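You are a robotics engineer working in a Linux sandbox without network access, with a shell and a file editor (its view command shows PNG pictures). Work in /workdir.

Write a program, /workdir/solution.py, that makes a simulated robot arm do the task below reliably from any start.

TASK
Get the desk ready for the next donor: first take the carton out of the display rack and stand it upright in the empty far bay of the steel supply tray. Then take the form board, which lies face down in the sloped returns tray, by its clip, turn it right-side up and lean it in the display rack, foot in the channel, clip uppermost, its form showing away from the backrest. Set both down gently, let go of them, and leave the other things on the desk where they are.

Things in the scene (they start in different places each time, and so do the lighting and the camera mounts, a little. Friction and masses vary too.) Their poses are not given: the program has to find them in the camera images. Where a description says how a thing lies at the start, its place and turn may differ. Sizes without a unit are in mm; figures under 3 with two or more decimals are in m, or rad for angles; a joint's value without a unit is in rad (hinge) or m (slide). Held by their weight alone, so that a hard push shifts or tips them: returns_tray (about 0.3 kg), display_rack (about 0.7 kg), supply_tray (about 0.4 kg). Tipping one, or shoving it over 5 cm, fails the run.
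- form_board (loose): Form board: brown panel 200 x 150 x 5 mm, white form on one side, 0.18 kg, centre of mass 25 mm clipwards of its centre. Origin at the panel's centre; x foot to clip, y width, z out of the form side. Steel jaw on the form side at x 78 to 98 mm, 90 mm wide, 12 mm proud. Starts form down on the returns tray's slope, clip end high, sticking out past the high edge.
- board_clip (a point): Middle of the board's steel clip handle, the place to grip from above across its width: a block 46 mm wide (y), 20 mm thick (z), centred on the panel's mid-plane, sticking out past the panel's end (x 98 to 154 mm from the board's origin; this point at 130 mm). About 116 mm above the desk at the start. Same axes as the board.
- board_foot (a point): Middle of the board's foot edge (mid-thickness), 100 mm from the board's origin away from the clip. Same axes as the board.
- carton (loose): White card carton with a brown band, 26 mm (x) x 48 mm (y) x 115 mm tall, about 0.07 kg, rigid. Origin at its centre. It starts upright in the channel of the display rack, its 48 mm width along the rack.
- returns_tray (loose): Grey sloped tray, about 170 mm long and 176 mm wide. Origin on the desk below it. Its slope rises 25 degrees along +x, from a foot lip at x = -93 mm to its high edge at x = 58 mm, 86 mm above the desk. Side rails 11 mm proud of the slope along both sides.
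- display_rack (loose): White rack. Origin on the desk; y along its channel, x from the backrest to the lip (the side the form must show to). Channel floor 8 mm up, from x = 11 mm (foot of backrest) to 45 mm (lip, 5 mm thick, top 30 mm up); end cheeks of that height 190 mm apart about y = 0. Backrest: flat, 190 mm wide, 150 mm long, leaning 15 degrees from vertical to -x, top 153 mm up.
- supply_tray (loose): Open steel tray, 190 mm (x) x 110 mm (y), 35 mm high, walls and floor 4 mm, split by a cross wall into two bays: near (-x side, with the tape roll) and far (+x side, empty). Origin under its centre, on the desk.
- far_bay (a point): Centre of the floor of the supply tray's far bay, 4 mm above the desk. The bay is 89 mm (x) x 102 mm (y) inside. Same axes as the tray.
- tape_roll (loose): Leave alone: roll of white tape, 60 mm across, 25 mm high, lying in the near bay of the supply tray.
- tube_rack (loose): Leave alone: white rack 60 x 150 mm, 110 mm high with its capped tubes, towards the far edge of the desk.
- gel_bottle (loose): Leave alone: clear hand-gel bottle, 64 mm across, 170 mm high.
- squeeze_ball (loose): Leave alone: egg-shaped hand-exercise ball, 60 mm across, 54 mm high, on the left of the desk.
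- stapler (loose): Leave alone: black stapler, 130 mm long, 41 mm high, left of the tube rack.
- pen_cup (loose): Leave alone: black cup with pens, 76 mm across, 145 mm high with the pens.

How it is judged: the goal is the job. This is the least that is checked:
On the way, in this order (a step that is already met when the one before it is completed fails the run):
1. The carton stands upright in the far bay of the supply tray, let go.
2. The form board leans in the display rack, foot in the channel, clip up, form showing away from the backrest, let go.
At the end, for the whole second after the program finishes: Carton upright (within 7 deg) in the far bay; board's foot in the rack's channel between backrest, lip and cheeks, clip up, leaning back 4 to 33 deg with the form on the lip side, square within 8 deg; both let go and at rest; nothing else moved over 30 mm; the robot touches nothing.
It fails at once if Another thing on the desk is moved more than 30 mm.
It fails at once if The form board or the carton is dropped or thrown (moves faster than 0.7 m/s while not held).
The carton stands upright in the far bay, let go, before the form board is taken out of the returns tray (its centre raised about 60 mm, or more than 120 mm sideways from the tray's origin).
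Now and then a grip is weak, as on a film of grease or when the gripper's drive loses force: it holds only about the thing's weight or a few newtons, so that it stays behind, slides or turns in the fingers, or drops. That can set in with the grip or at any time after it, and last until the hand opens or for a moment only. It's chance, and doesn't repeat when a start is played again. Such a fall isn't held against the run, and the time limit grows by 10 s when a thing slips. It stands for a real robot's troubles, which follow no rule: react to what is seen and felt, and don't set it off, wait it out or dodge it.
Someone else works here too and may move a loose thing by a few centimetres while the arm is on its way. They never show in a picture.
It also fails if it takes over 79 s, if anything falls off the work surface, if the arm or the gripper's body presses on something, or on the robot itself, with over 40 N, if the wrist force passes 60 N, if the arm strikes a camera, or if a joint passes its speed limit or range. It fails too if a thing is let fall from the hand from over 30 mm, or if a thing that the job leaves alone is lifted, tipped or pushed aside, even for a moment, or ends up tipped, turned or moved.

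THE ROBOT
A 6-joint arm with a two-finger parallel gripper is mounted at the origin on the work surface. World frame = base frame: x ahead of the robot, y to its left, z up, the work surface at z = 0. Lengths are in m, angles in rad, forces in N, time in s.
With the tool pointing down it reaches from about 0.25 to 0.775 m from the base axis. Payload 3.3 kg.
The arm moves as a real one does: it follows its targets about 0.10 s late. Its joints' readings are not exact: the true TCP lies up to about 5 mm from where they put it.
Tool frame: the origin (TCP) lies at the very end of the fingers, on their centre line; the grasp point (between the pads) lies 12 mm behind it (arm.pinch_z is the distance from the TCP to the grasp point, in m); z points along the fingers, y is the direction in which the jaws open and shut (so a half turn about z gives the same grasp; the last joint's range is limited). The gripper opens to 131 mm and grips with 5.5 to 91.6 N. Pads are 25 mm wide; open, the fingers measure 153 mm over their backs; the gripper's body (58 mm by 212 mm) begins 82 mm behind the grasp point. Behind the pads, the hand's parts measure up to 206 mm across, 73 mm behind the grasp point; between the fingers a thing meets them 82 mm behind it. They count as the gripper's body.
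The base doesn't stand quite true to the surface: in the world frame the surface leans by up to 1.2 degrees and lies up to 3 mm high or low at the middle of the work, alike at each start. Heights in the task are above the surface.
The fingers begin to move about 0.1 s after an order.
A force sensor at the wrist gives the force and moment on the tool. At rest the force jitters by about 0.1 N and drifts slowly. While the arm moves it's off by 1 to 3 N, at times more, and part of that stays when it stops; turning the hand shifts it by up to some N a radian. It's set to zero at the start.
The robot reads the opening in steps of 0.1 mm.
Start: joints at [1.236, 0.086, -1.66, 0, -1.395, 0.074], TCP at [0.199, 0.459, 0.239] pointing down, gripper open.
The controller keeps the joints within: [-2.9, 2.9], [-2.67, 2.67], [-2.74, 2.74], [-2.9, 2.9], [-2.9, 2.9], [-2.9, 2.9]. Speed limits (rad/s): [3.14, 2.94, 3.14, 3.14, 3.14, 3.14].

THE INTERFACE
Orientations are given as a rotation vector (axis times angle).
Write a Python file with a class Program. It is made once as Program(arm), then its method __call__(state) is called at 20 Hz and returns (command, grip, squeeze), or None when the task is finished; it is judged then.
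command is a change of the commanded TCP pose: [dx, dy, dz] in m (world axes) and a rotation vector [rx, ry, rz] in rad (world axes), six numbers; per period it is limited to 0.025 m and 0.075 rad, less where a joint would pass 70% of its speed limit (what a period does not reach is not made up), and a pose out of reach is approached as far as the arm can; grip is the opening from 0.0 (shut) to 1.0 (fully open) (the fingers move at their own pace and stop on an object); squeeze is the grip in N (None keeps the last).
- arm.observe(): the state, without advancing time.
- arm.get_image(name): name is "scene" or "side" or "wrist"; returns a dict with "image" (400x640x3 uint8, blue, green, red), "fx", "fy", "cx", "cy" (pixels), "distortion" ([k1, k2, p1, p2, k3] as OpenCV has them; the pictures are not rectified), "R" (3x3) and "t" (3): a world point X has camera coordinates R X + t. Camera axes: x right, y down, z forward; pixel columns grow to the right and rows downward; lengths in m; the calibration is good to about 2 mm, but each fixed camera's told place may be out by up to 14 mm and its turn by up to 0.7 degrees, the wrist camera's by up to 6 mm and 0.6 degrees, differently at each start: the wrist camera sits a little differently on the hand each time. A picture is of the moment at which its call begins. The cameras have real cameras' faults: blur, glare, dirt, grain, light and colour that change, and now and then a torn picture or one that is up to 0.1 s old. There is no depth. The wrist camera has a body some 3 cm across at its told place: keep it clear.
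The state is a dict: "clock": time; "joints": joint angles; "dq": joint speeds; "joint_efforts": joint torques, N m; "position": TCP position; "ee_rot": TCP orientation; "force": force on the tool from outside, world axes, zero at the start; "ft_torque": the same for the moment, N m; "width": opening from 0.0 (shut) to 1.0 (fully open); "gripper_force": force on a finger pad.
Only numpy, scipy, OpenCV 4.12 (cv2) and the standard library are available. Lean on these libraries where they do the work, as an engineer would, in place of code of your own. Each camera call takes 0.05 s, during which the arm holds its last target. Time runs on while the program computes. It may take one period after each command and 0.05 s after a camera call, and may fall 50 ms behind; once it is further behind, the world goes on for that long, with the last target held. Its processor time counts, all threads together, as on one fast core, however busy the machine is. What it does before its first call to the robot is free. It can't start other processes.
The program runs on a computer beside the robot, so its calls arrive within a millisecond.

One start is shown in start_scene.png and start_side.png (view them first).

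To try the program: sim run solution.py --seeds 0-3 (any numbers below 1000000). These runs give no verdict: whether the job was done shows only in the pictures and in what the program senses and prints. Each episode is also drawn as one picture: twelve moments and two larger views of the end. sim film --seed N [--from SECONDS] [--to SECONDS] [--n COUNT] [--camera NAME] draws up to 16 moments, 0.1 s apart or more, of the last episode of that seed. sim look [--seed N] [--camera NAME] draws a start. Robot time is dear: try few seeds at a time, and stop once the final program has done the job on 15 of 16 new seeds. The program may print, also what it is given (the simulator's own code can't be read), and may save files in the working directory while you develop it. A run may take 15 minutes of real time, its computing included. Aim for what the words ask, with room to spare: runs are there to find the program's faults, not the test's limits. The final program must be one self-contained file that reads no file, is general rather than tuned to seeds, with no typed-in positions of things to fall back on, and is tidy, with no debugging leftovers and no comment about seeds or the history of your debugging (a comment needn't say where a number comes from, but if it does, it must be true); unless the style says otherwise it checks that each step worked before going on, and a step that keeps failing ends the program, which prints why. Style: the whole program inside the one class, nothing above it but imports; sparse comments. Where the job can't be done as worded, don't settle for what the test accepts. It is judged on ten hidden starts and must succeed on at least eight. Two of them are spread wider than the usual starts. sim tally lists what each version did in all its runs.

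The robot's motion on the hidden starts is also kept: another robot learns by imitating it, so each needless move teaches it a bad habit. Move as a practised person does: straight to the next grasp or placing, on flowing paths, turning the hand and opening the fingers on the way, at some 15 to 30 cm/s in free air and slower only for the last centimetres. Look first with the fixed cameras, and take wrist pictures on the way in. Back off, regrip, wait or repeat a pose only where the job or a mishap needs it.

```bash
cd /workdir; ls -la; sim --help; sim run --help; sim look --help; sim film --help; nproc; python3 -V
```

View /workdir/start_scene.png

View /workdir/start_side.png

```text
total 776
drwxr-xr-x  3 agent agent   4096 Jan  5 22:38 .
drwxr-xr-x 23 root  root    4096 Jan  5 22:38 ..
drwxr-xr-x  2 agent agent   4096 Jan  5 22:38 pics
-rw-r--r--  1 agent agent 329282 Jan  1  1970 start_scene.png
-rw-r--r--  1 agent agent 447444 Jan  1  1970 start_side.png
usage: sim [-h] {run,look,film,tally} ...

positional arguments:
  {run,look,film,tally}

options:
  -h, --help            show this help message and exit
usage: sim run [-h] [--seeds SEEDS] [--film] program

positional arguments:
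  program

options:
  -h, --help     show this help message and exit
  --seeds SEEDS
  --film
usage: sim look [-h] [--seed SEED] [--camera CAMERA]

options:
  -h, --help       show this help message and exit
  --seed SEED
  --camera CAMERA
usage: sim film [-h] [--seed SEED] [--from START] [--to STOP] [--n N]
                [--camera CAMERA]

options:
  -h, --help       show this help message and exit
  --seed SEED
  --from START
  --to STOP
  --n N
  --camera CAMERA
4
Python 3.13.15
```

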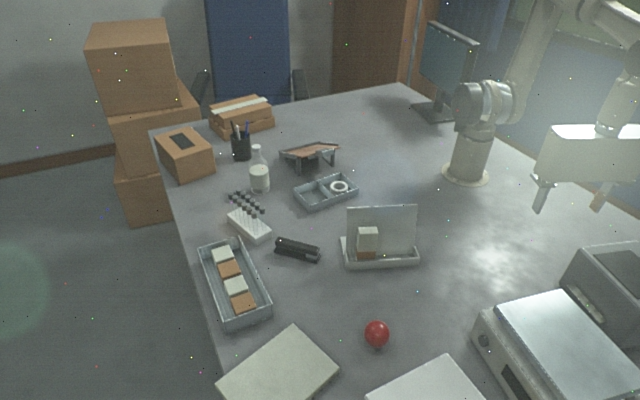

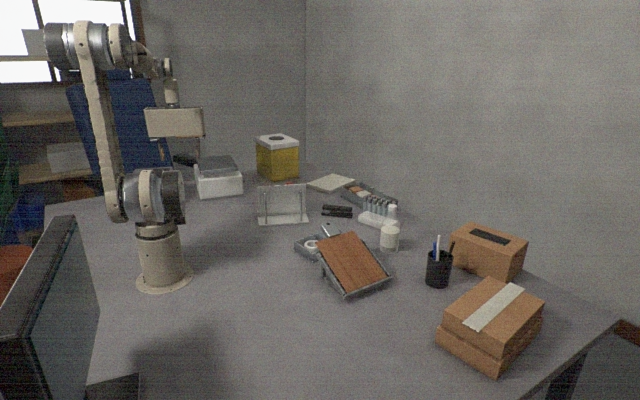

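```bash
cd /workdir; for s in 0 1 2 3 4 5; do for c in scene side; do sim look --seed $s --camera $c; done; done; sim look --seed 0 --camera wrist; ls pics; sim tally; python3 -c "import cv2,scipy,numpy;print(cv2.__version__,scipy.__version__,numpy.__version__)"; pip list 2>/dev/null
```

```text
picture: /workdir/pics/look_1.png
picture: /workdir/pics/look_2.png
picture: /workdir/pics/look_3.png
picture: /workdir/pics/look_4.png
picture: /workdir/pics/look_5.png
picture: /workdir/pics/look_6.png
picture: /workdir/pics/look_7.png
picture: /workdir/pics/look_8.png
picture: /workdir/pics/look_9.png
picture: /workdir/pics/look_10.png
picture: /workdir/pics/look_11.png
picture: /workdir/pics/look_12.png
picture: /workdir/pics/look_13.png
look_1.png
look_10.png
look_11.png
look_12.png
look_13.png
look_2.png
look_3.png
look_4.png
look_5.png
look_6.png
look_7.png
look_8.png
look_9.png
no runs yet
4.12.0 1.16.1 2.3.5
```

```bash
cd /workdir; python3 -c "
import cv2,numpy as np
I=[cv2.imread(f'pics/look_{i}.png') for i in range(1,14)]
print([i.shape for i in I])
cv2.imwrite('m1.png',np.vstack([np.hstack([I[0],I[2],I[4]]),np.hstack([I[6],I[8],I[10]])]))
cv2.imwrite('m2.png',np.vstack([np.hstack([I[1],I[3],I[5]]),np.hstack([I[7],I[9],I[11]])]))
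"
```

View /workdir/m1.png

View /workdir/m2.png

View /workdir/pics/look_13.png

```text
[(400, 640, 3), (400, 640, 3), (400, 640, 3), (400, 640, 3), (400, 640, 3), (400, 640, 3), (400, 640, 3), (400, 640, 3), (400, 640, 3), (400, 640, 3), (400, 640, 3), (400, 640, 3), (400, 640, 3)]
```

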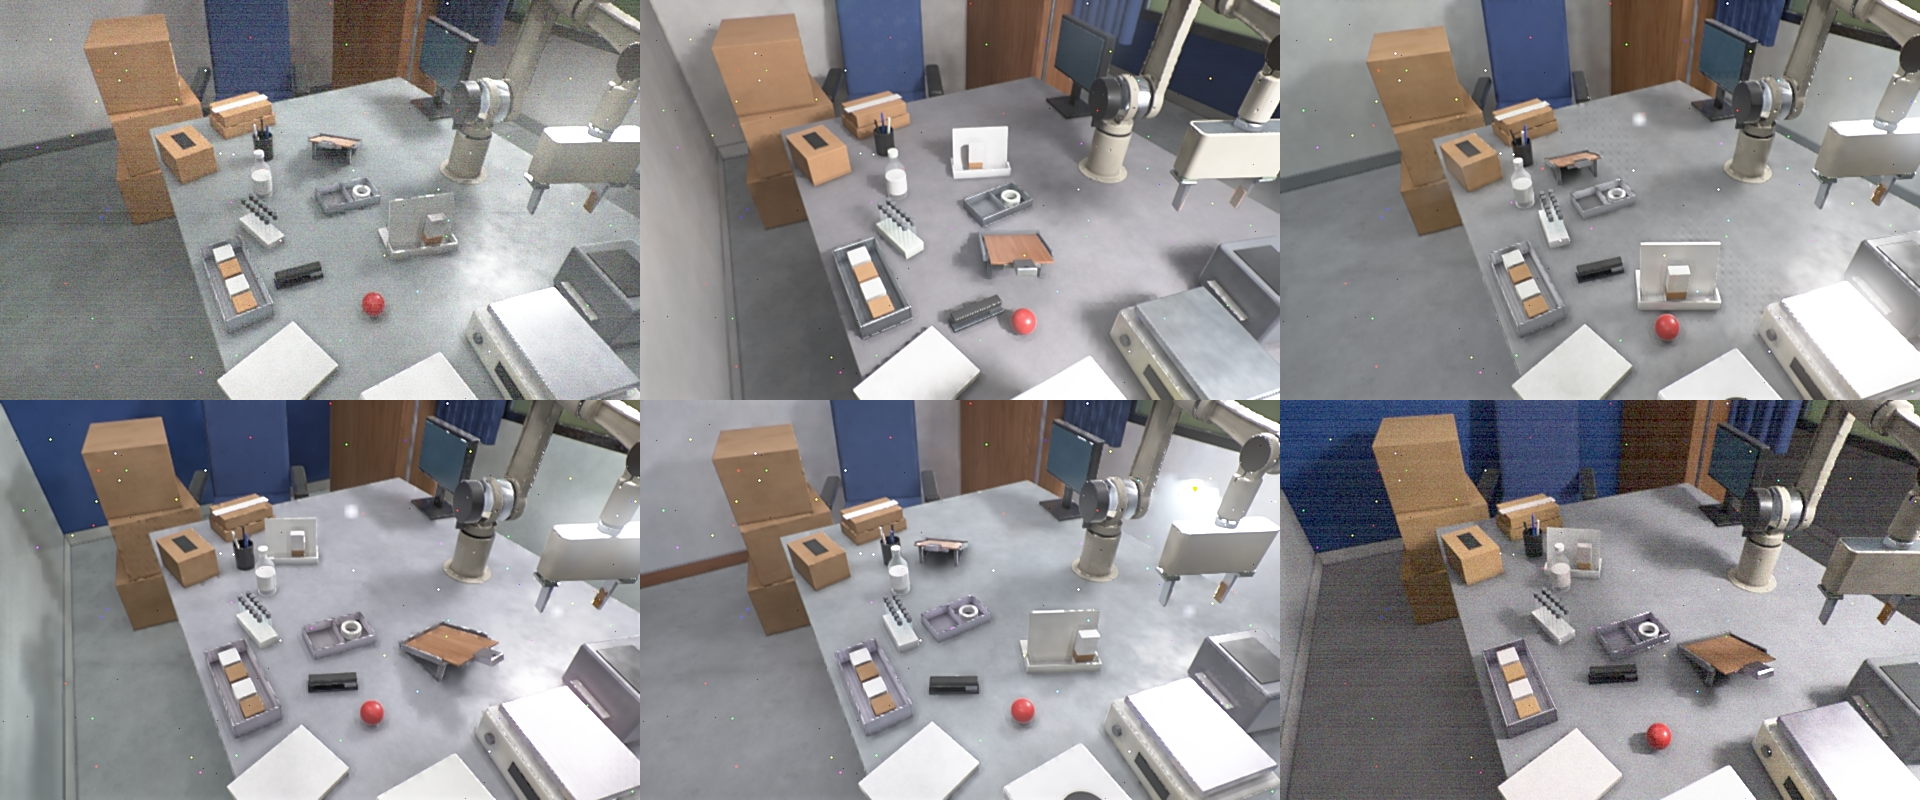

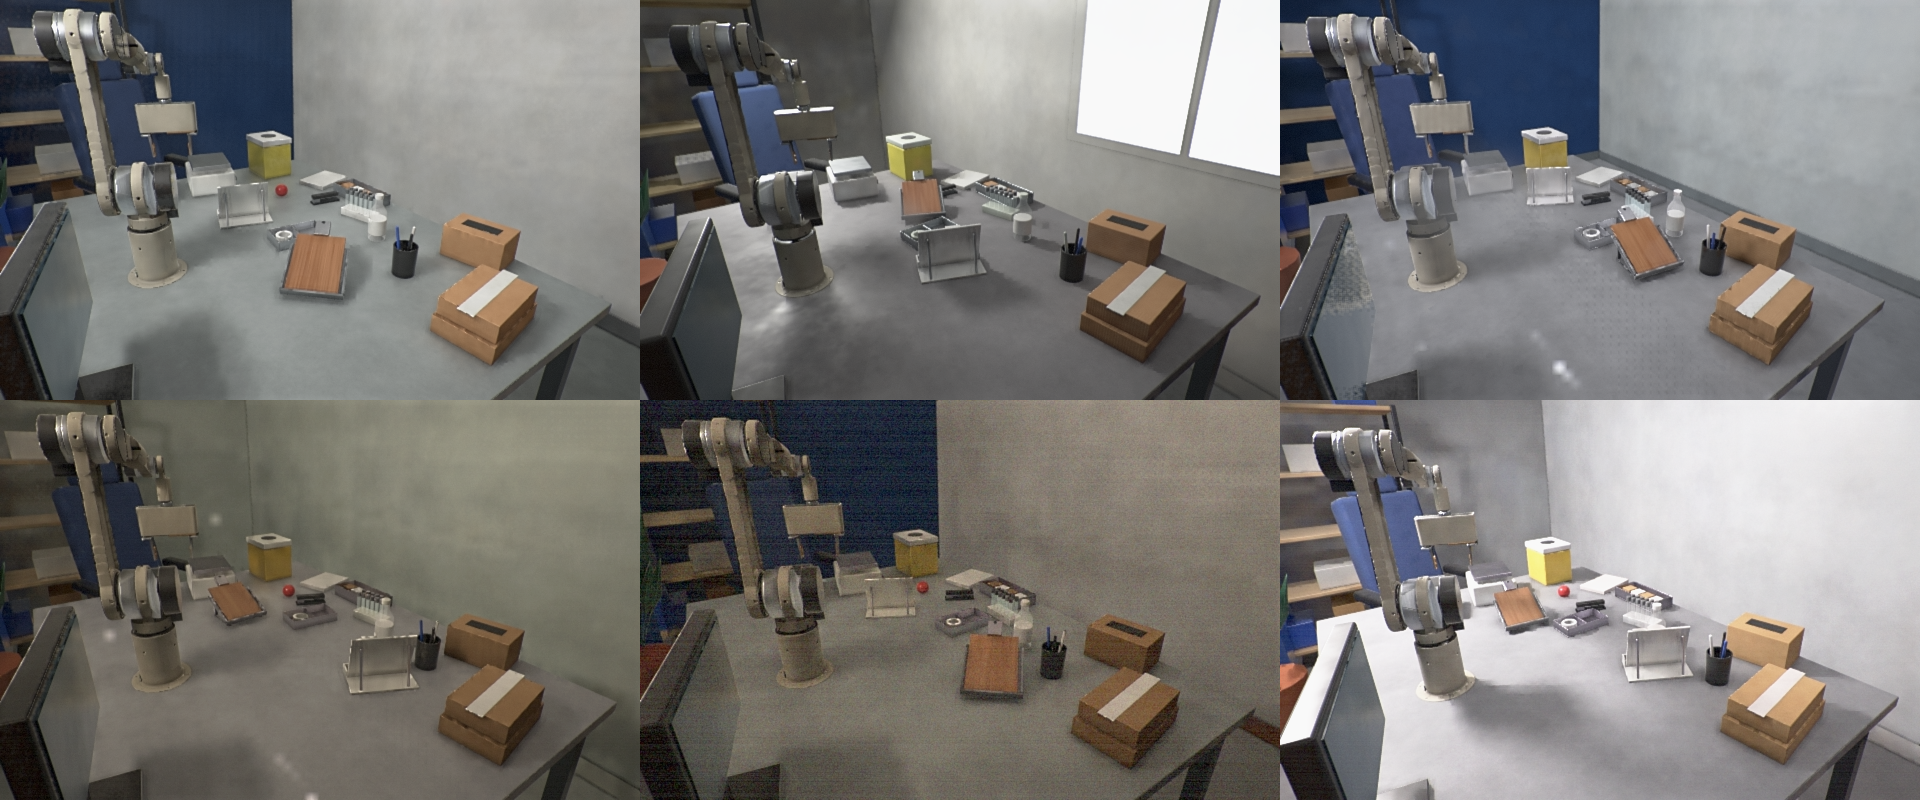

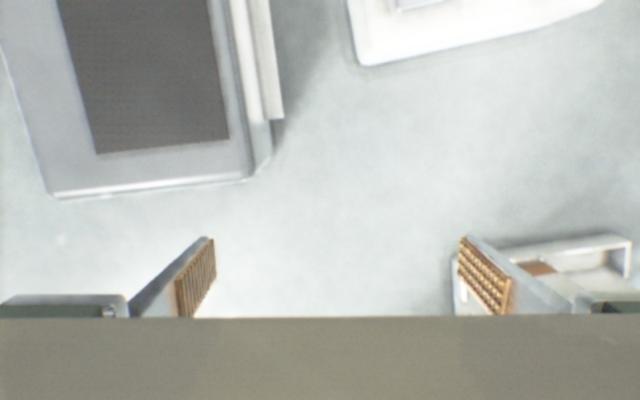

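```bash
cd /workdir; mkdir -p dev data; cat > dev/snap.py <<'E'
import numpy as np, pickle, time, os
class Program:
    def __init__(s, arm): s.arm=arm
    def __call__(s, st):
        d={'state':st}
        for n in ('scene','side','wrist'):
            d[n]=[s.arm.get_image(n) for _ in range(3)]
        print(st, s.arm.pinch_z)
        for n in ('scene','side','wrist'): print(n,{k:v for k,v in d[n][0].items() if k!='image'})
        print(os.getcwd())
        pickle.dump(d,open('data/snap_%d.pkl'%time.time_ns(),'wb'))
        return None
E
time sim run dev/snap.py --seeds 0; ls data pics
```

```text
seed 0: ran (1.75 s)
  peaks (forces smoothed over 0.04 s; joint_speed as a share of its limit): {'wrist_N': 0.03, 'joint_speed': 0.0}
  printed:
    {'clock': 0.0, 'joints': array([ 1.23599825e+00,  8.64877358e-02, -1.66077311e+00,  1.19306689e-04,
           -1.39519937e+00,  7.39784710e-02]), 'dq': array([ 0.00106858, -0.00055963, -0.00259404, -0.00147139, -0.00194815,
           -0.00014804]), 'joint_efforts': array([-2.75720456e-01, -2.20655070e+01,  2.30309761e+01, -1.02119234e+00,
           -8.71725731e-03,  8.95658896e-03]), 'position': array([0.19863402, 0.45860009, 0.23808516]), 'ee_rot': array([ 2.62573881e+00,  1.72405442e+00, -1.19298194e-03]), 'force': array([0., 0., 0.]), 'ft_torque': array([-4.63535215e-05, -6.52208856e-04,  3.94527920e-04]), 'gripper_force': 0.0, 'width': 1.0002591858515018} 0.0115
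    scene {'fx': 391.81, 'fy': 391.29, 'cx': 319.48, 'cy': 198.18, 'distortion': array([-0.05131,  0.06301, -0.00028,  0.00131, -0.0217 ]), 'R': array([[-0.89205849,  0.45127065,  0.02421699],
           [ 0.26565152,  0.56697515, -0.77972331],
           [-0.36559667, -0.68912552, -0.62565573]]), 't': array([ 0.51657396, -0.08974572,  1.44917994])}
    side {'fx': 391.97, 'fy': 391.51, 'cx': 324.31, 'cy': 203.04, 'distortion': array([-5.293e-02,  5.821e-02,  7.000e-05,  2.400e-04, -1.911e-02]), 'R': array([[ 0.82386953, -0.56673389, -0.00718966],
           [-0.22679301, -0.31801404, -0.9205607 ],
           [ 0.51942653,  0.76005248, -0.39053336]]), 't': array([-0.50334754,  0.21280867,  1.18874316])}
    wrist {'fx': 360.3333333333333, 'fy': 360.1666666666667, 'cx': 320.3333333333333, 'cy': 199.83333333333334, 'distortion': array([-0.028 ,  0.0185,  0.    ,  0.    ,  0.    ]), 'R': array([[ 0.91745639, -0.39783359,  0.0014854 ],
           [-0.38576721, -0.88870463,  0.2477655 ],
           [-0.09724936, -0.22788706, -0.96881889]]), 't': array([0.00669878, 0.45078043, 0.55153755])}
    /workdir
1 run
data:
snap_1799214935837300884.pkl

pics:
look_1.png
look_10.png
look_11.png
look_12.png
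look_13.png
look_2.png
look_3.png
look_4.png
look_5.png
look_6.png
look_7.png
look_8.png
look_9.png

real	0m4.992s
user	0m0.028s
sys	0m0.020s
```

```bash
cd /workdir; mv data/snap_*.pkl data/s0.pkl; python3 -c "
import pickle,numpy as np
from scipy.spatial.transform import Rotation as Ro
np.set_printoptions(precision=4,suppress=True)
d=pickle.load(open('data/s0.pkl','rb'));s=d['state'];R=Ro.from_rotvec(s['ee_rot']).as_matrix();print(R)
for n in ('scene','side','wrist'):
  c=d[n][0];C=-c['R'].T@c['t'];print(n,C)
print(R.T@(C-s['position']),'\n',R.T@c['R'].T)
def hit(c,u,v,z):
  C=-c['R'].T@c['t'];r=c['R'].T@[(u-c['cx'])/c['fx'],(v-c['cy'])/c['fy'],1];return C+r*(z-C[2])/r[2]
c=d['scene'][0]
for n,u,v in [('rack',418,248),('tray',348,203),('ret',335,158),('bottle',262,190),('cup',263,155),('ball',373,308),('r1',340,172),('r2',398,298),('r3',292,158),('r5',293,172),('ret3',450,265),('scale',480,350),('scale2',560,300)]: print(n,hit(c,u,v,0))
"
```

```text
[[ 0.3975  0.9176 -0.0004]
 [ 0.9176 -0.3975 -0.0008]
 [-0.0009 -0.0001 -1.    ]]
scene [1.0145 0.8164 0.8242]
side [-0.1545 -1.1211  0.6565]
wrist [0.2214 0.529  0.4226]
[ 0.0734 -0.0071 -0.1846] 
 [[-0.0004 -0.969  -0.2469]
 [ 1.     -0.0007  0.0014]
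 [-0.0015 -0.2469  0.969 ]]
rack [0.3769 0.2392 0.    ]
tray [ 0.4586 -0.0283 -0.    ]
ret [ 0.3664 -0.2875  0.    ]
bottle [ 0.6914 -0.2152  0.    ]
cup [ 0.6103 -0.423   0.    ]
ball [0.6099 0.3575 0.    ]
r1 [ 0.395  -0.1968  0.    ]
r2 [0.5353 0.3599 0.    ]
r3 [ 0.517  -0.3567  0.    ]
r5 [ 0.5515 -0.2692  0.    ]
ret3 [0.3367 0.3312 0.    ]
scale [0.4508 0.5613 0.    ]
scale2 [ 0.1595  0.5484 -0.    ]
```

```bash
cd /workdir; cat > dev/survey.py <<'E'
import numpy as np, pickle, time, os
from scipy.spatial.transform import Rotation as Ro
def ori(yaw,tilt=0):
    return Ro.from_euler('z',yaw,degrees=True)*Ro.from_euler('y',tilt,degrees=True)*Ro.from_euler('x',np.pi)
class Program:
    def __init__(s, arm): s.arm=arm; s.g=s.run(); s.log=[]; s.pics=[]
    def __call__(s, st):
        s.st=st
        c=next(s.g,None)
        s.log.append((st,s.p.copy(),s.R.as_rotvec()))
        if c is None: pickle.dump((s.log,s.pics),open('data/survey0.pkl','wb'))
        return c
    def pic(s,n,tag):
        st=s.arm.observe(); s.pics.append((n,tag,st,s.arm.get_image(n)))
    def go(s,p,R,shots=False,g=1.0):
        p=np.array(p);p0=s.p.copy();R0=s.R;w=(R*R0.inv()).as_rotvec()
        n=int(max(np.linalg.norm(p-p0)/.2,np.linalg.norm(w)/.7,.5)*20)
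        for i in range(1,n+8):
            u=min(i/n,1);u=u*u*(3-2*u)
            q=p0+(p-p0)*u;Q=Ro.from_rotvec(w*u)*R0
            c=np.r_[q-s.p,(Q*s.R.inv()).as_rotvec()];s.p=q;s.R=Q
            yield c,g,20
            if shots and i%4==0: s.pic('wrist','mov')
        s.pic('wrist','still')
    def run(s):
        s.p=s.st['position'].copy();s.R=Ro.from_rotvec(s.st['ee_rot'])
        for n in ('scene','side','wrist'): s.pic(n,'start')
        yield from s.go([.38,.26,.27],ori(75))
        yield from s.go([.38,.26,.19],ori(75),g=.65)
        yield from s.go([.38,.2,.23],ori(0,25))
        yield from s.go([.46,-.03,.22],ori(75),True)
        yield from s.go([.46,-.03,.13],ori(75),g=.37)
        yield from s.go([.40,-.25,.25],ori(70))
        yield from s.go([.42,-.13,.21],ori(70,35),True)
        for n in ('scene','side'): s.pic(n,'tilt')
        yield from s.go([.40,-.22,.23],ori(-15,30))
        yield from s.go([.37,.15,.33],ori(75,-48))
        for n in ('scene','side'): s.pic(n,'tilt')
E
time sim run dev/survey.py --seeds 0; python3 -c "
import pickle,numpy as np,cv2
L,P=pickle.load(open('data/survey0.pkl','rb'))
for i,p in enumerate(P): print(i,p[0],p[1],p[2]['joints'].round(2),p[2]['force'].round(1))
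I=[p[3]['image'] for p in P if p[1] in('still','tilt')][:12]
cv2.imwrite('m1.png',np.vstack([np.hstack(I[i:i+3]) for i in range(0,12,3)]))"
```

View /workdir/m1.png

```text
seed 0: ran (19.35 s)
  peaks (forces smoothed over 0.04 s; joint_speed as a share of its limit): {'wrist_N': 3.02, 'joint_speed': 0.44}
seed 0 drawn, picture: /workdir/pics/film_2_0.png
1 run
0 scene start [ 1.24  0.09 -1.66  0.   -1.4   0.07] [0. 0. 0.]
1 side start [ 1.24  0.09 -1.66  0.   -1.4   0.07] [-0. -0. -0.]
2 wrist start [ 1.24  0.09 -1.66  0.   -1.4   0.07] [-0.  -0.1  0. ]
3 wrist still [ 0.68 -0.03 -1.71  0.   -1.46 -0.63] [-0.   0.5 -0.4]
4 wrist still [ 0.68  0.02 -1.84  0.   -1.29 -0.63] [-0.3  0.1 -0.3]
5 wrist still [ 0.43  0.27 -1.52  0.18 -1.75  0.42] [ 0.7 -1.  -1. ]
6 wrist mov [ 0.43  0.27 -1.52  0.18 -1.75  0.41] [ 0.6 -0.1 -0.3]
7 wrist mov [ 0.41  0.26 -1.53  0.15 -1.74  0.32] [ 0.4 -0.2 -0.2]
8 wrist mov [ 0.39  0.23 -1.56  0.1  -1.71  0.16] [ 1.2 -0.7 -1. ]
9 wrist mov [ 0.36  0.19 -1.6   0.05 -1.67 -0.05] [1.4 0.8 0.1]
10 wrist mov [ 0.31  0.14 -1.66  0.01 -1.6  -0.29] [-0.  -0.3  0.5]
11 wrist mov [ 0.25  0.09 -1.71 -0.02 -1.53 -0.55] [-0.2 -0.6 -0.8]
12 wrist mov [ 0.18  0.04 -1.75 -0.03 -1.47 -0.8 ] [ 1.7 -0.   1.1]
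13 wrist mov [ 0.1   0.02 -1.77 -0.03 -1.41 -1.03] [0.4 0.5 0.8]
14 wrist mov [ 0.05  0.   -1.79 -0.01 -1.37 -1.21] [ 0.6 -0.2  0.6]
15 wrist mov [ 0.02 -0.   -1.79 -0.   -1.36 -1.29] [-0.   0.1 -0.4]
16 wrist mov [ 0.01 -0.   -1.79  0.   -1.35 -1.29] [-0.1  0.4 -0.2]
17 wrist still [ 0.01 -0.   -1.79  0.   -1.35 -1.29] [-0.1  0.5 -0.2]
18 wrist still [ 0.01  0.07 -1.92  0.   -1.15 -1.29] [-0.5  0.1 -0.1]
19 wrist still [-0.48  0.01 -1.71  0.   -1.42 -1.7 ] [-0.   0.2 -0. ]
20 wrist mov [-0.45  0.01 -1.73 -0.03 -1.41 -1.66] [-1.7 -3.4  0.8]
21 wrist mov [-0.27 -0.02 -1.8  -0.19 -1.39 -1.44] [ 1.8 -1.   0.5]
22 wrist mov [-0.03  0.01 -1.86 -0.37 -1.41 -1.16] [-1.2 -1.8  1. ]
23 wrist mov [ 0.13  0.09 -1.87 -0.49 -1.47 -0.96] [-0.3  0.6 -0.9]
24 wrist mov [ 0.18  0.13 -1.87 -0.52 -1.5  -0.91] [-0.1 -0.4 -0.5]
25 wrist mov [ 0.18  0.13 -1.87 -0.52 -1.5  -0.91] [-0.2 -0.3 -1.2]
26 wrist still [ 0.18  0.13 -1.87 -0.52 -1.5  -0.91] [-0.1 -0.4 -1.2]
27 scene tilt [ 0.18  0.13 -1.87 -0.52 -1.5  -0.91] [ 0.1 -0.4 -1.1]
28 side tilt [ 0.18  0.13 -1.87 -0.52 -1.5  -0.91] [ 0.  -0.4 -0.9]
29 wrist still [-0.38  0.43 -1.36 -0.06 -1.87 -0.12] [ 0.9 -1.6 -0.7]
30 wrist still [-0.26 -0.39 -2.05  0.84 -1.51 -1.63] [-0.7 -0.2  0.7]
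31 scene tilt [-0.26 -0.39 -2.05  0.84 -1.51 -1.63] [-0.7 -0.2  0.6]
32 side tilt [-0.26 -0.39 -2.05  0.84 -1.51 -1.63] [-0.6 -0.1  0.7]

real	0m23.843s
user	0m0.035s
sys	0m0.018s
```

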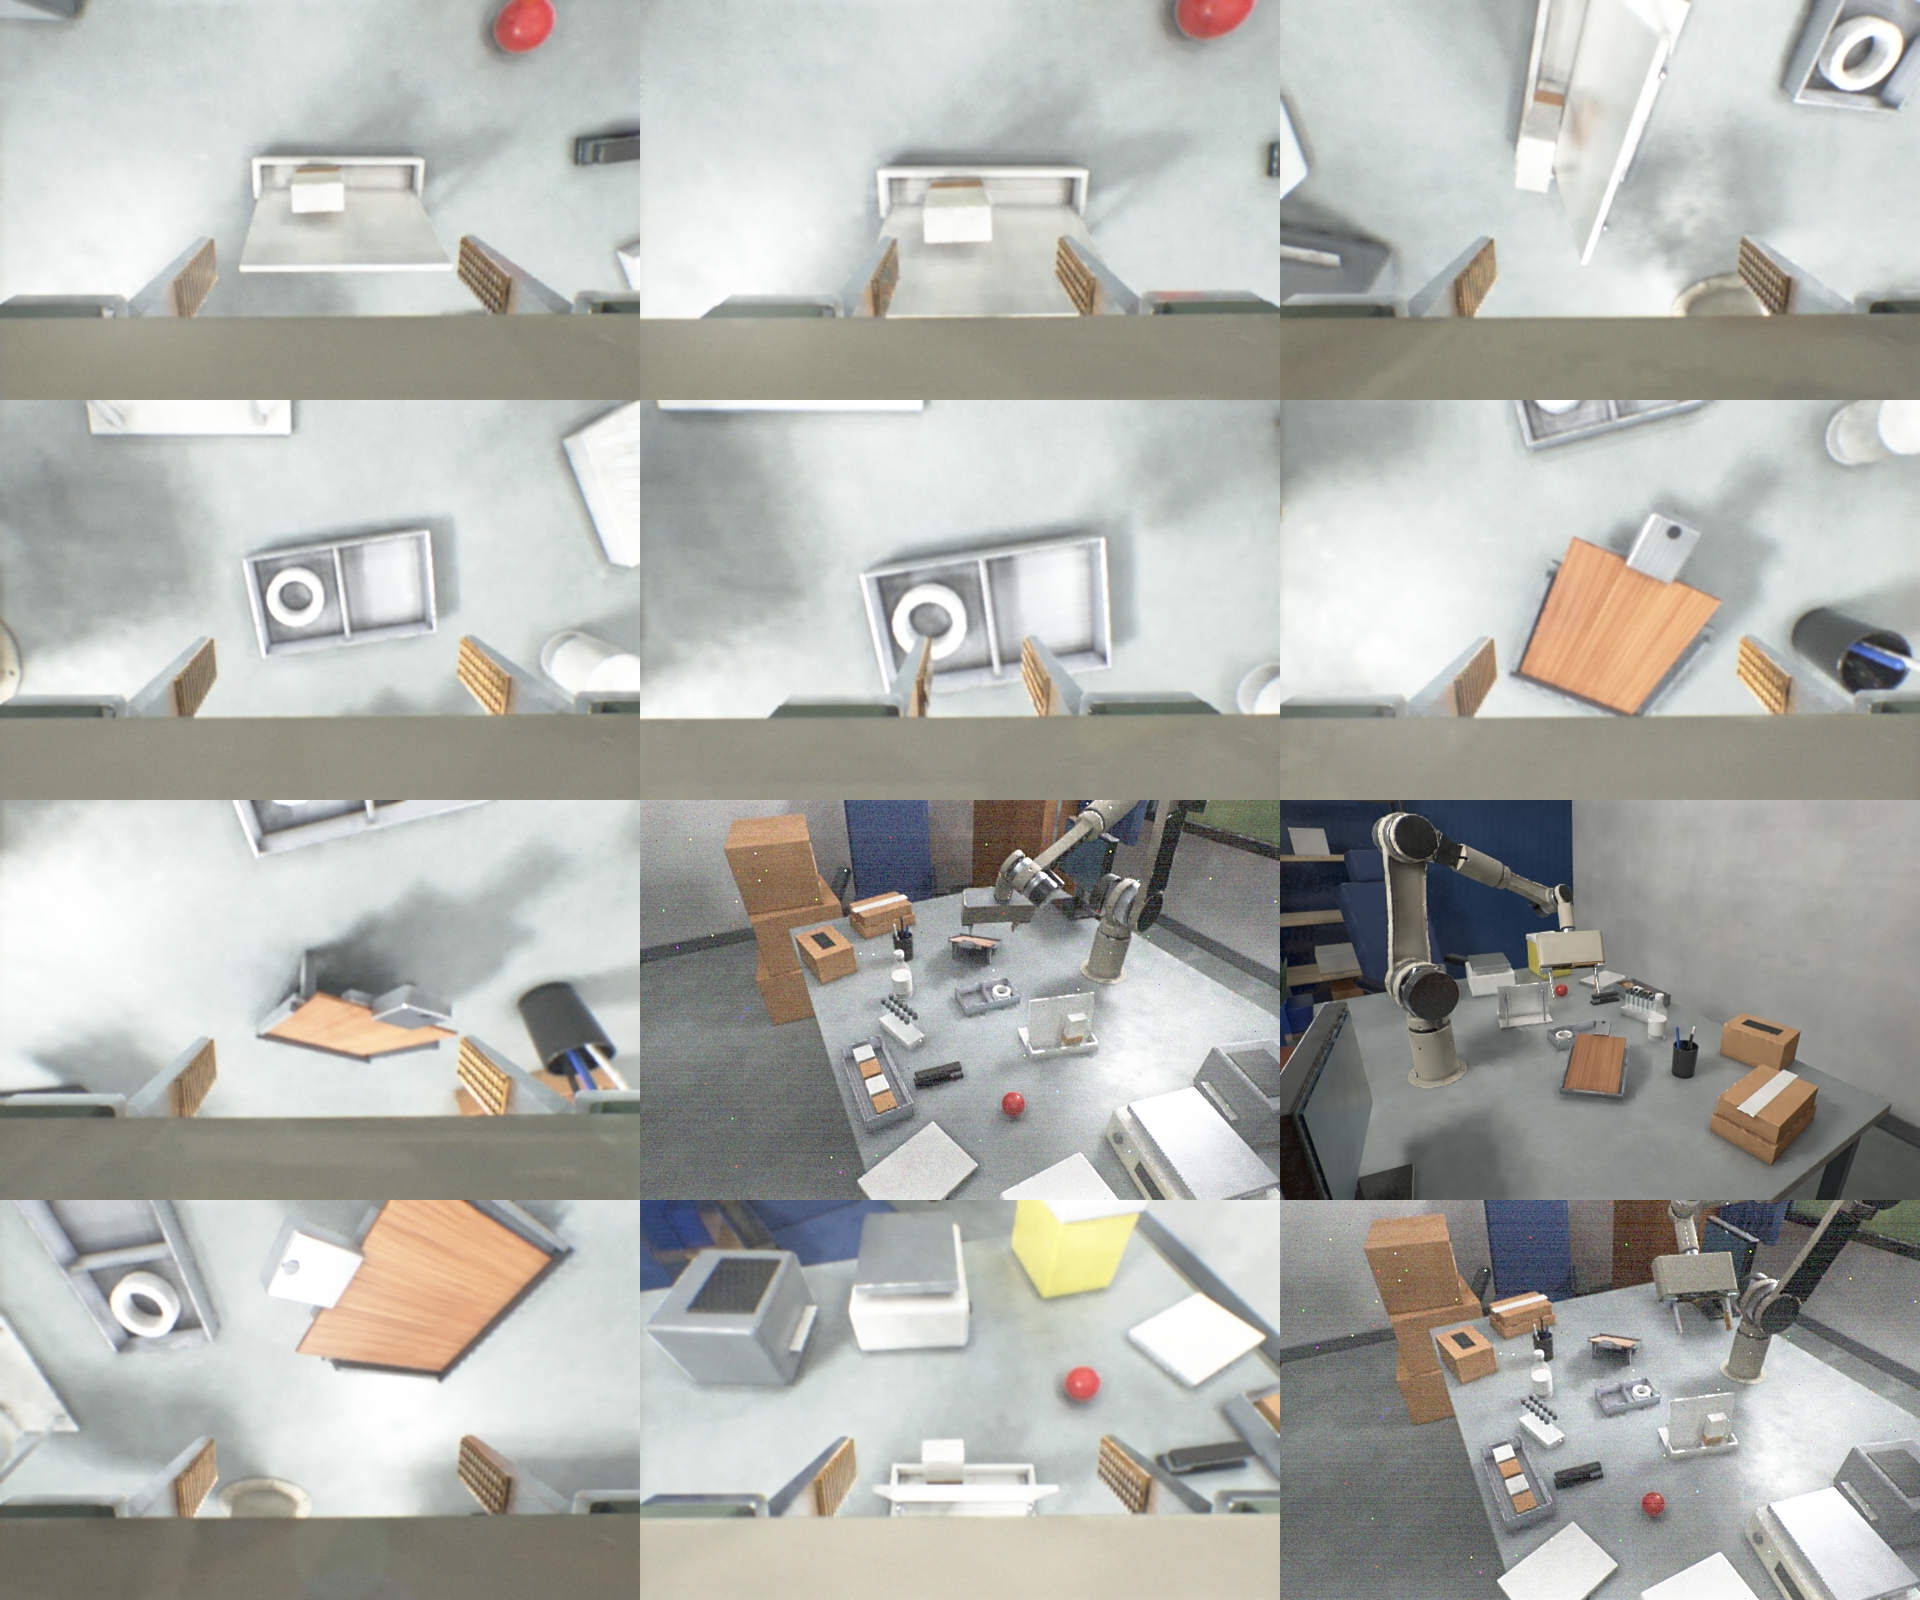

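```bash
cd /workdir; cat > dev/kin.py <<'E'
import pickle,numpy as np
from scipy.spatial.transform import Rotation as Ro
from scipy.optimize import least_squares
import itertools
np.set_printoptions(precision=4,suppress=True,linewidth=150)
L,P=pickle.load(open('data/survey0.pkl','rb'))
Q=np.array([l[0]['joints'] for l in L]);X=np.array([l[0]['position'] for l in L]);R=Ro.from_rotvec([l[0]['ee_rot'] for l in L])
best=[]
for ax in ('zyyzyz','zyyxyx'):
 for sg in itertools.product((1,-1),repeat=6):
  r=Ro.identity(len(Q))
  for i in range(6): r=r*Ro.from_euler(ax[i],sg[i]*Q[:,i])
  e=r.inv()*R;m=e.mean();best.append(((m.inv()*e).magnitude().max(),ax,sg,m.as_rotvec()))
best.sort(key=lambda b:b[0]);print(best[:3])
_,ax,sg,_=best[0]
r=Ro.identity(len(Q));A=[r.as_matrix()]
for i in range(6): r=r*Ro.from_euler(ax[i],sg[i]*Q[:,i]);A.append(r.as_matrix())
A=np.concatenate(A,2).reshape(-1,21);x=np.linalg.lstsq(A,X.ravel(),rcond=1e-7)[0];print(x.reshape(7,3),np.abs(A@x-X.ravel()).max())
for l in L[:34]: print(round(l[0]['clock'],3),l[0]['position'],l[1],l[0]['force'],l[0]['ft_torque'])
for n,t,s,c in P:
  if n=='wrist':
    Rt=Ro.from_rotvec(s['ee_rot']).as_matrix();print(t,round(s['clock'],3),Rt.T@(-c['R'].T@c['t']-s['position']),Ro.from_matrix(Rt.T@c['R'].T).as_rotvec(),s['width'],s['ft_torque'])
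print([round(l[0]['width'],3) for l in L[30:50]])
E
python3 dev/kin.py; sed -i '/print/d' dev/snap.py; for s in $(seq 1 15); do sim run dev/snap.py --seeds $s >/dev/null; mv data/snap_*.pkl data/s$s.pkl; done; ls data
```

```text
[(np.float64(1.2409575851369307e-15), 'zyyzyz', (1, 1, -1, 1, -1, 1), array([ 0.    , -0.    ,  3.1416])), (np.float64(0.5722894881835581), 'zyyzyz', (1, -1, 1, -1, -1, -1), array([-2.88  , -0.0393,  0.4207])), (np.float64(0.6846765573128456), 'zyyzyz', (1, 1, -1, 1, 1, -1), array([ 2.9829,  0.    , -0.0125]))]
[[-0.      0.      0.1395]
 [-0.      0.0045  0.1395]
 [-0.      0.0045  0.3918]
 [-0.      0.0045  0.2361]
 [ 0.     -0.0252  0.2361]
 [-0.     -0.0252  0.1741]
 [-0.     -0.      0.1741]] 1.4988010832439613e-15
0.0 [0.1986 0.4586 0.2381] [0.1994 0.4578 0.2382] [0. 0. 0.] [-0.     -0.0007  0.0004]
0.2 [0.1986 0.4586 0.2381] [0.2015 0.4555 0.2386] [-0.1883 -0.0483 -0.2133] [ 0.0053  0.006  -0.0058]
0.25 [0.1986 0.4586 0.2381] [0.2049 0.4518 0.2392] [-0.6499  0.2448 -0.0587] [ 0.0166  0.0483 -0.0019]
0.3 [0.1995 0.4582 0.2382] [0.2094 0.4468 0.24  ] [-1.3499  0.5693 -0.3178] [0.0471 0.0913 0.0099]
0.35 [0.2019 0.4569 0.2391] [0.215  0.4407 0.241 ] [-1.0139  2.4565  0.6444] [ 0.0963  0.0852 -0.0008]
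0.4 [0.2058 0.4537 0.24  ] [0.2215 0.4335 0.2421] [-1.732   1.2151  0.7064] [ 0.0951  0.0668 -0.0036]
0.45 [0.2107 0.4487 0.2409] [0.2289 0.4255 0.2434] [-0.3253  1.0994  0.5777] [0.0727 0.0513 0.0106]
0.5 [0.2166 0.4421 0.2419] [0.237  0.4166 0.2448] [-0.8471  0.7729  0.3182] [0.0415 0.0579 0.0019]
0.55 [0.2233 0.4346 0.2432] [0.2457 0.4071 0.2464] [-0.898   1.0821 -1.6316] [ 0.044   0.0492 -0.0016]
0.6 [0.2308 0.4263 0.2446] [0.2548 0.3971 0.248 ] [-1.6369  0.4138 -0.2596] [ 0.0276  0.0446 -0.0031]
0.65 [0.2391 0.4174 0.2461] [0.2644 0.3866 0.2497] [-1.0211  2.0325  0.0918] [0.0318 0.0453 0.0012]
0.7 [0.2479 0.4078 0.2478] [0.2743 0.3758 0.2514] [-1.7417  0.3732 -0.038 ] [ 0.0305  0.0355 -0.0055]
0.75 [0.2572 0.3976 0.2495] [0.2843 0.3648 0.2532] [-2.5616 -0.7767  0.8802] [ 0.0229  0.0266 -0.0025]
0.8 [0.2669 0.3871 0.2513] [0.2944 0.3538 0.2549] [-1.1661  0.6884 -0.9683] [0.0211 0.0272 0.0038]
0.85 [0.2769 0.3762 0.2531] [0.3044 0.3428 0.2567] [-0.0367 -1.2294  0.2012] [ 0.0023  0.0043 -0.0019]
0.9 [0.2869 0.3652 0.2549] [0.3142 0.332  0.2584] [-1.1313 -0.6769 -0.5477] [ 0.0013  0.0139 -0.0022]
0.95 [0.2971 0.3542 0.2567] [0.3238 0.3215 0.2601] [-0.9621 -1.0789 -1.0347] [-0.02    0.0054  0.0031]
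1.0 [0.3071 0.3432 0.2585] [0.333  0.3115 0.2617] [ 0.1696  0.3366 -1.0595] [-0.0091  0.0041  0.0038]
1.05 [0.317  0.3324 0.2602] [0.3417 0.302  0.2633] [-0.0534  0.3475  0.8092] [-0.0125 -0.0173  0.0041]
1.1 [0.3263 0.3216 0.2614] [0.3497 0.2931 0.2647] [ 0.2066 -0.0565 -0.1518] [-0.0108 -0.021   0.0082]
1.15 [0.3348 0.311  0.262 ] [0.3571 0.2851 0.266 ] [ 0.867  -0.0204  0.0914] [-0.0313 -0.034  -0.0073]
1.2 [0.3428 0.3009 0.2625] [0.3636 0.2779 0.2671] [ 1.1643  0.8712 -1.1059] [-0.0452 -0.0311  0.003 ]
1.25 [0.3505 0.2918 0.2636] [0.3692 0.2718 0.2681] [-0.36   -0.3606 -0.4414] [-0.0603 -0.0173  0.0112]
1.3 [0.3577 0.2839 0.2654] [0.3738 0.2668 0.2689] [-1.2572 -0.7062 -0.4596] [-0.0551 -0.0251  0.0108]
1.35 [0.3642 0.277  0.2673] [0.3772 0.2631 0.2695] [-0.2476  0.3405 -1.4723] [-0.0678 -0.0464  0.009 ]
1.4 [0.3697 0.2711 0.2691] [0.3793 0.2608 0.2699] [ 0.3674  0.8876 -0.5179] [-0.06   -0.0455 -0.004 ]
1.45 [0.3741 0.2664 0.2703] [0.38 0.26 0.27] [ 0.3628 -1.5432  0.2517] [-0.0745 -0.0624 -0.004 ]
1.5 [0.3773 0.2629 0.271 ] [0.38 0.26 0.27] [ 0.6541 -0.097   0.047 ] [-0.0745 -0.0689 -0.0041]
1.55 [0.3791 0.2608 0.2713] [0.38 0.26 0.27] [ 0.1825 -0.413   0.2296] [-0.0816 -0.0494  0.0028]
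1.6 [0.3799 0.2601 0.2712] [0.38 0.26 0.27] [-0.0464  0.2167 -0.0525] [-0.0354 -0.0168 -0.001 ]
1.65 [0.38   0.26   0.2709] [0.38 0.26 0.27] [-0.2757  0.7788  0.037 ] [0.0189 0.0189 0.0007]
1.7 [0.38   0.26   0.2707] [0.38 0.26 0.27] [-0.2234  0.2064 -0.3112] [0.003  0.0044 0.011 ]
1.75 [0.38   0.26   0.2705] [0.38 0.26 0.27] [-0.0132  0.4237 -0.4901] [0.0011 0.0158 0.0014]
1.8 [0.38   0.26   0.2705] [0.38 0.26 0.27] [-0.2362  0.3401 -0.315 ] [-0.0059 -0.0032 -0.0006]
start 0.1 [ 0.0735 -0.0071 -0.1846] [-0.197  -0.1947  1.5625] 1.0002591858515018 [-0.0024 -0.0003  0.0028]
still 1.85 [ 0.0735 -0.0071 -0.1846] [-0.197  -0.1947  1.5624] 1.0002591858515018 [0.0059 0.012  0.0032]
still 2.75 [ 0.0735 -0.0071 -0.1846] [-0.197  -0.1947  1.5624] 0.6500381155663973 [-0.0072  0.0019  0.0019]
still 5.1 [ 0.0734 -0.0071 -0.1846] [-0.1971 -0.1947  1.5624] 1.0002591858515018 [-0.0437 -0.5854  0.0047]
mov 5.35 [ 0.0735 -0.0071 -0.1846] [-0.197  -0.1947  1.5625] 1.0002591858515018 [ 0.0224 -0.5595 -0.0201]
mov 5.6 [ 0.0735 -0.0071 -0.1846] [-0.197  -0.1947  1.5624] 1.0002591858515018 [ 0.0271 -0.546  -0.0186]
mov 5.85 [ 0.0735 -0.0071 -0.1846] [-0.197  -0.1947  1.5624] 1.0002591858515018 [ 0.0587 -0.5138 -0.0116]
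mov 6.1 [ 0.0734 -0.0071 -0.1846] [-0.197  -0.1947  1.5624] 1.0002591858515018 [ 0.109  -0.4426 -0.0106]
mov 6.35 [ 0.0735 -0.0071 -0.1846] [-0.197  -0.1947  1.5624] 1.0002591858515018 [ 0.1145 -0.35   -0.0085]
mov 6.6 [ 0.0778 -0.0089 -0.1844] [-0.1961 -0.211   1.5917] 1.0002591858515018 [ 0.1065 -0.2597  0.0039]
mov 6.85 [ 0.0735 -0.0071 -0.1846] [-0.197  -0.1947  1.5624] 1.0002591858515018 [ 0.0832 -0.1693 -0.0044]
mov 7.1 [ 0.0734 -0.0071 -0.1846] [-0.197  -0.1947  1.5624] 1.0002591858515018 [ 0.0347 -0.0873  0.0011]
mov 7.35 [ 0.0794 -0.0072 -0.1844] [-0.1967 -0.2102  1.5894] 1.0002591858515018 [-0.0023 -0.0291  0.0052]
mov 7.6 [ 0.0734 -0.0071 -0.1846] [-0.197  -0.1947  1.5624] 1.0002591858515018 [-0.0334 -0.0233  0.0004]
mov 7.85 [ 0.0735 -0.0071 -0.1846] [-0.197  -0.1947  1.5624] 1.0002591858515018 [ 0.0066 -0.0071 -0.0031]
still 8.0 [ 0.0735 -0.0071 -0.1846] [-0.197  -0.1947  1.5624] 1.0002591858515018 [-0.0015 -0.0062 -0.003 ]
still 8.9 [ 0.0735 -0.0071 -0.1846] [-0.197  -0.1947  1.5624] 0.3702088733038573 [-0.0124  0.0037 -0.0027]
still 10.55 [ 0.0735 -0.0071 -0.1846] [-0.197  -0.1947  1.5624] 1.0002591858515018 [-0.0169  0.0072  0.0058]
mov 10.8 [ 0.0735 -0.0071 -0.1846] [-0.197  -0.1947  1.5624] 1.0002591858515018 [-0.1567  0.0145  0.0029]
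mov 11.05 [ 0.0734 -0.0071 -0.1846] [-0.197  -0.1947  1.5625] 1.0002591858515018 [ 0.0846 -0.0849  0.002 ]
mov 11.3 [ 0.0735 -0.0071 -0.1846] [-0.197  -0.1947  1.5624] 1.0002591858515018 [ 0.3966 -0.1663 -0.0105]
mov 11.55 [ 0.0735 -0.0071 -0.1846] [-0.197  -0.1947  1.5624] 1.0002591858515018 [ 0.6972 -0.2656 -0.0098]
mov 11.8 [ 0.0734 -0.0071 -0.1846] [-0.197  -0.1947  1.5625] 1.0002591858515018 [ 0.6631 -0.2857  0.0017]
mov 12.05 [ 0.0734 -0.0071 -0.1846] [-0.1971 -0.1947  1.5624] 1.0002591858515018 [ 0.6942 -0.275  -0.0032]
still 12.1 [ 0.0735 -0.0071 -0.1846] [-0.197  -0.1947  1.5624] 1.0002591858515018 [ 0.6937 -0.2777 -0.0072]
still 14.7 [ 0.0734 -0.0071 -0.1846] [-0.197  -0.1947  1.5625] 1.0002591858515018 [-0.2295 -0.669   0.0039]
still 17.9 [ 0.0734 -0.0071 -0.1846] [-0.197  -0.1947  1.5624] 1.0002591858515018 [-0.9286  0.2595  0.0306]
[1.0, 1.0, 1.0, 1.0, 1.0, 1.0, 1.0, 0.961, 0.89, 0.806, 0.72, 0.674, 0.659, 0.653, 0.651, 0.65, 0.65, 0.65, 0.65, 0.65]
s0.pkl
s1.pkl
s10.pkl
s11.pkl
s12.pkl
s13.pkl
s14.pkl
s15.pkl
s2.pkl
s3.pkl
s4.pkl
s5.pkl
s6.pkl
s7.pkl
s8.pkl
s9.pkl
survey0.pkl
```

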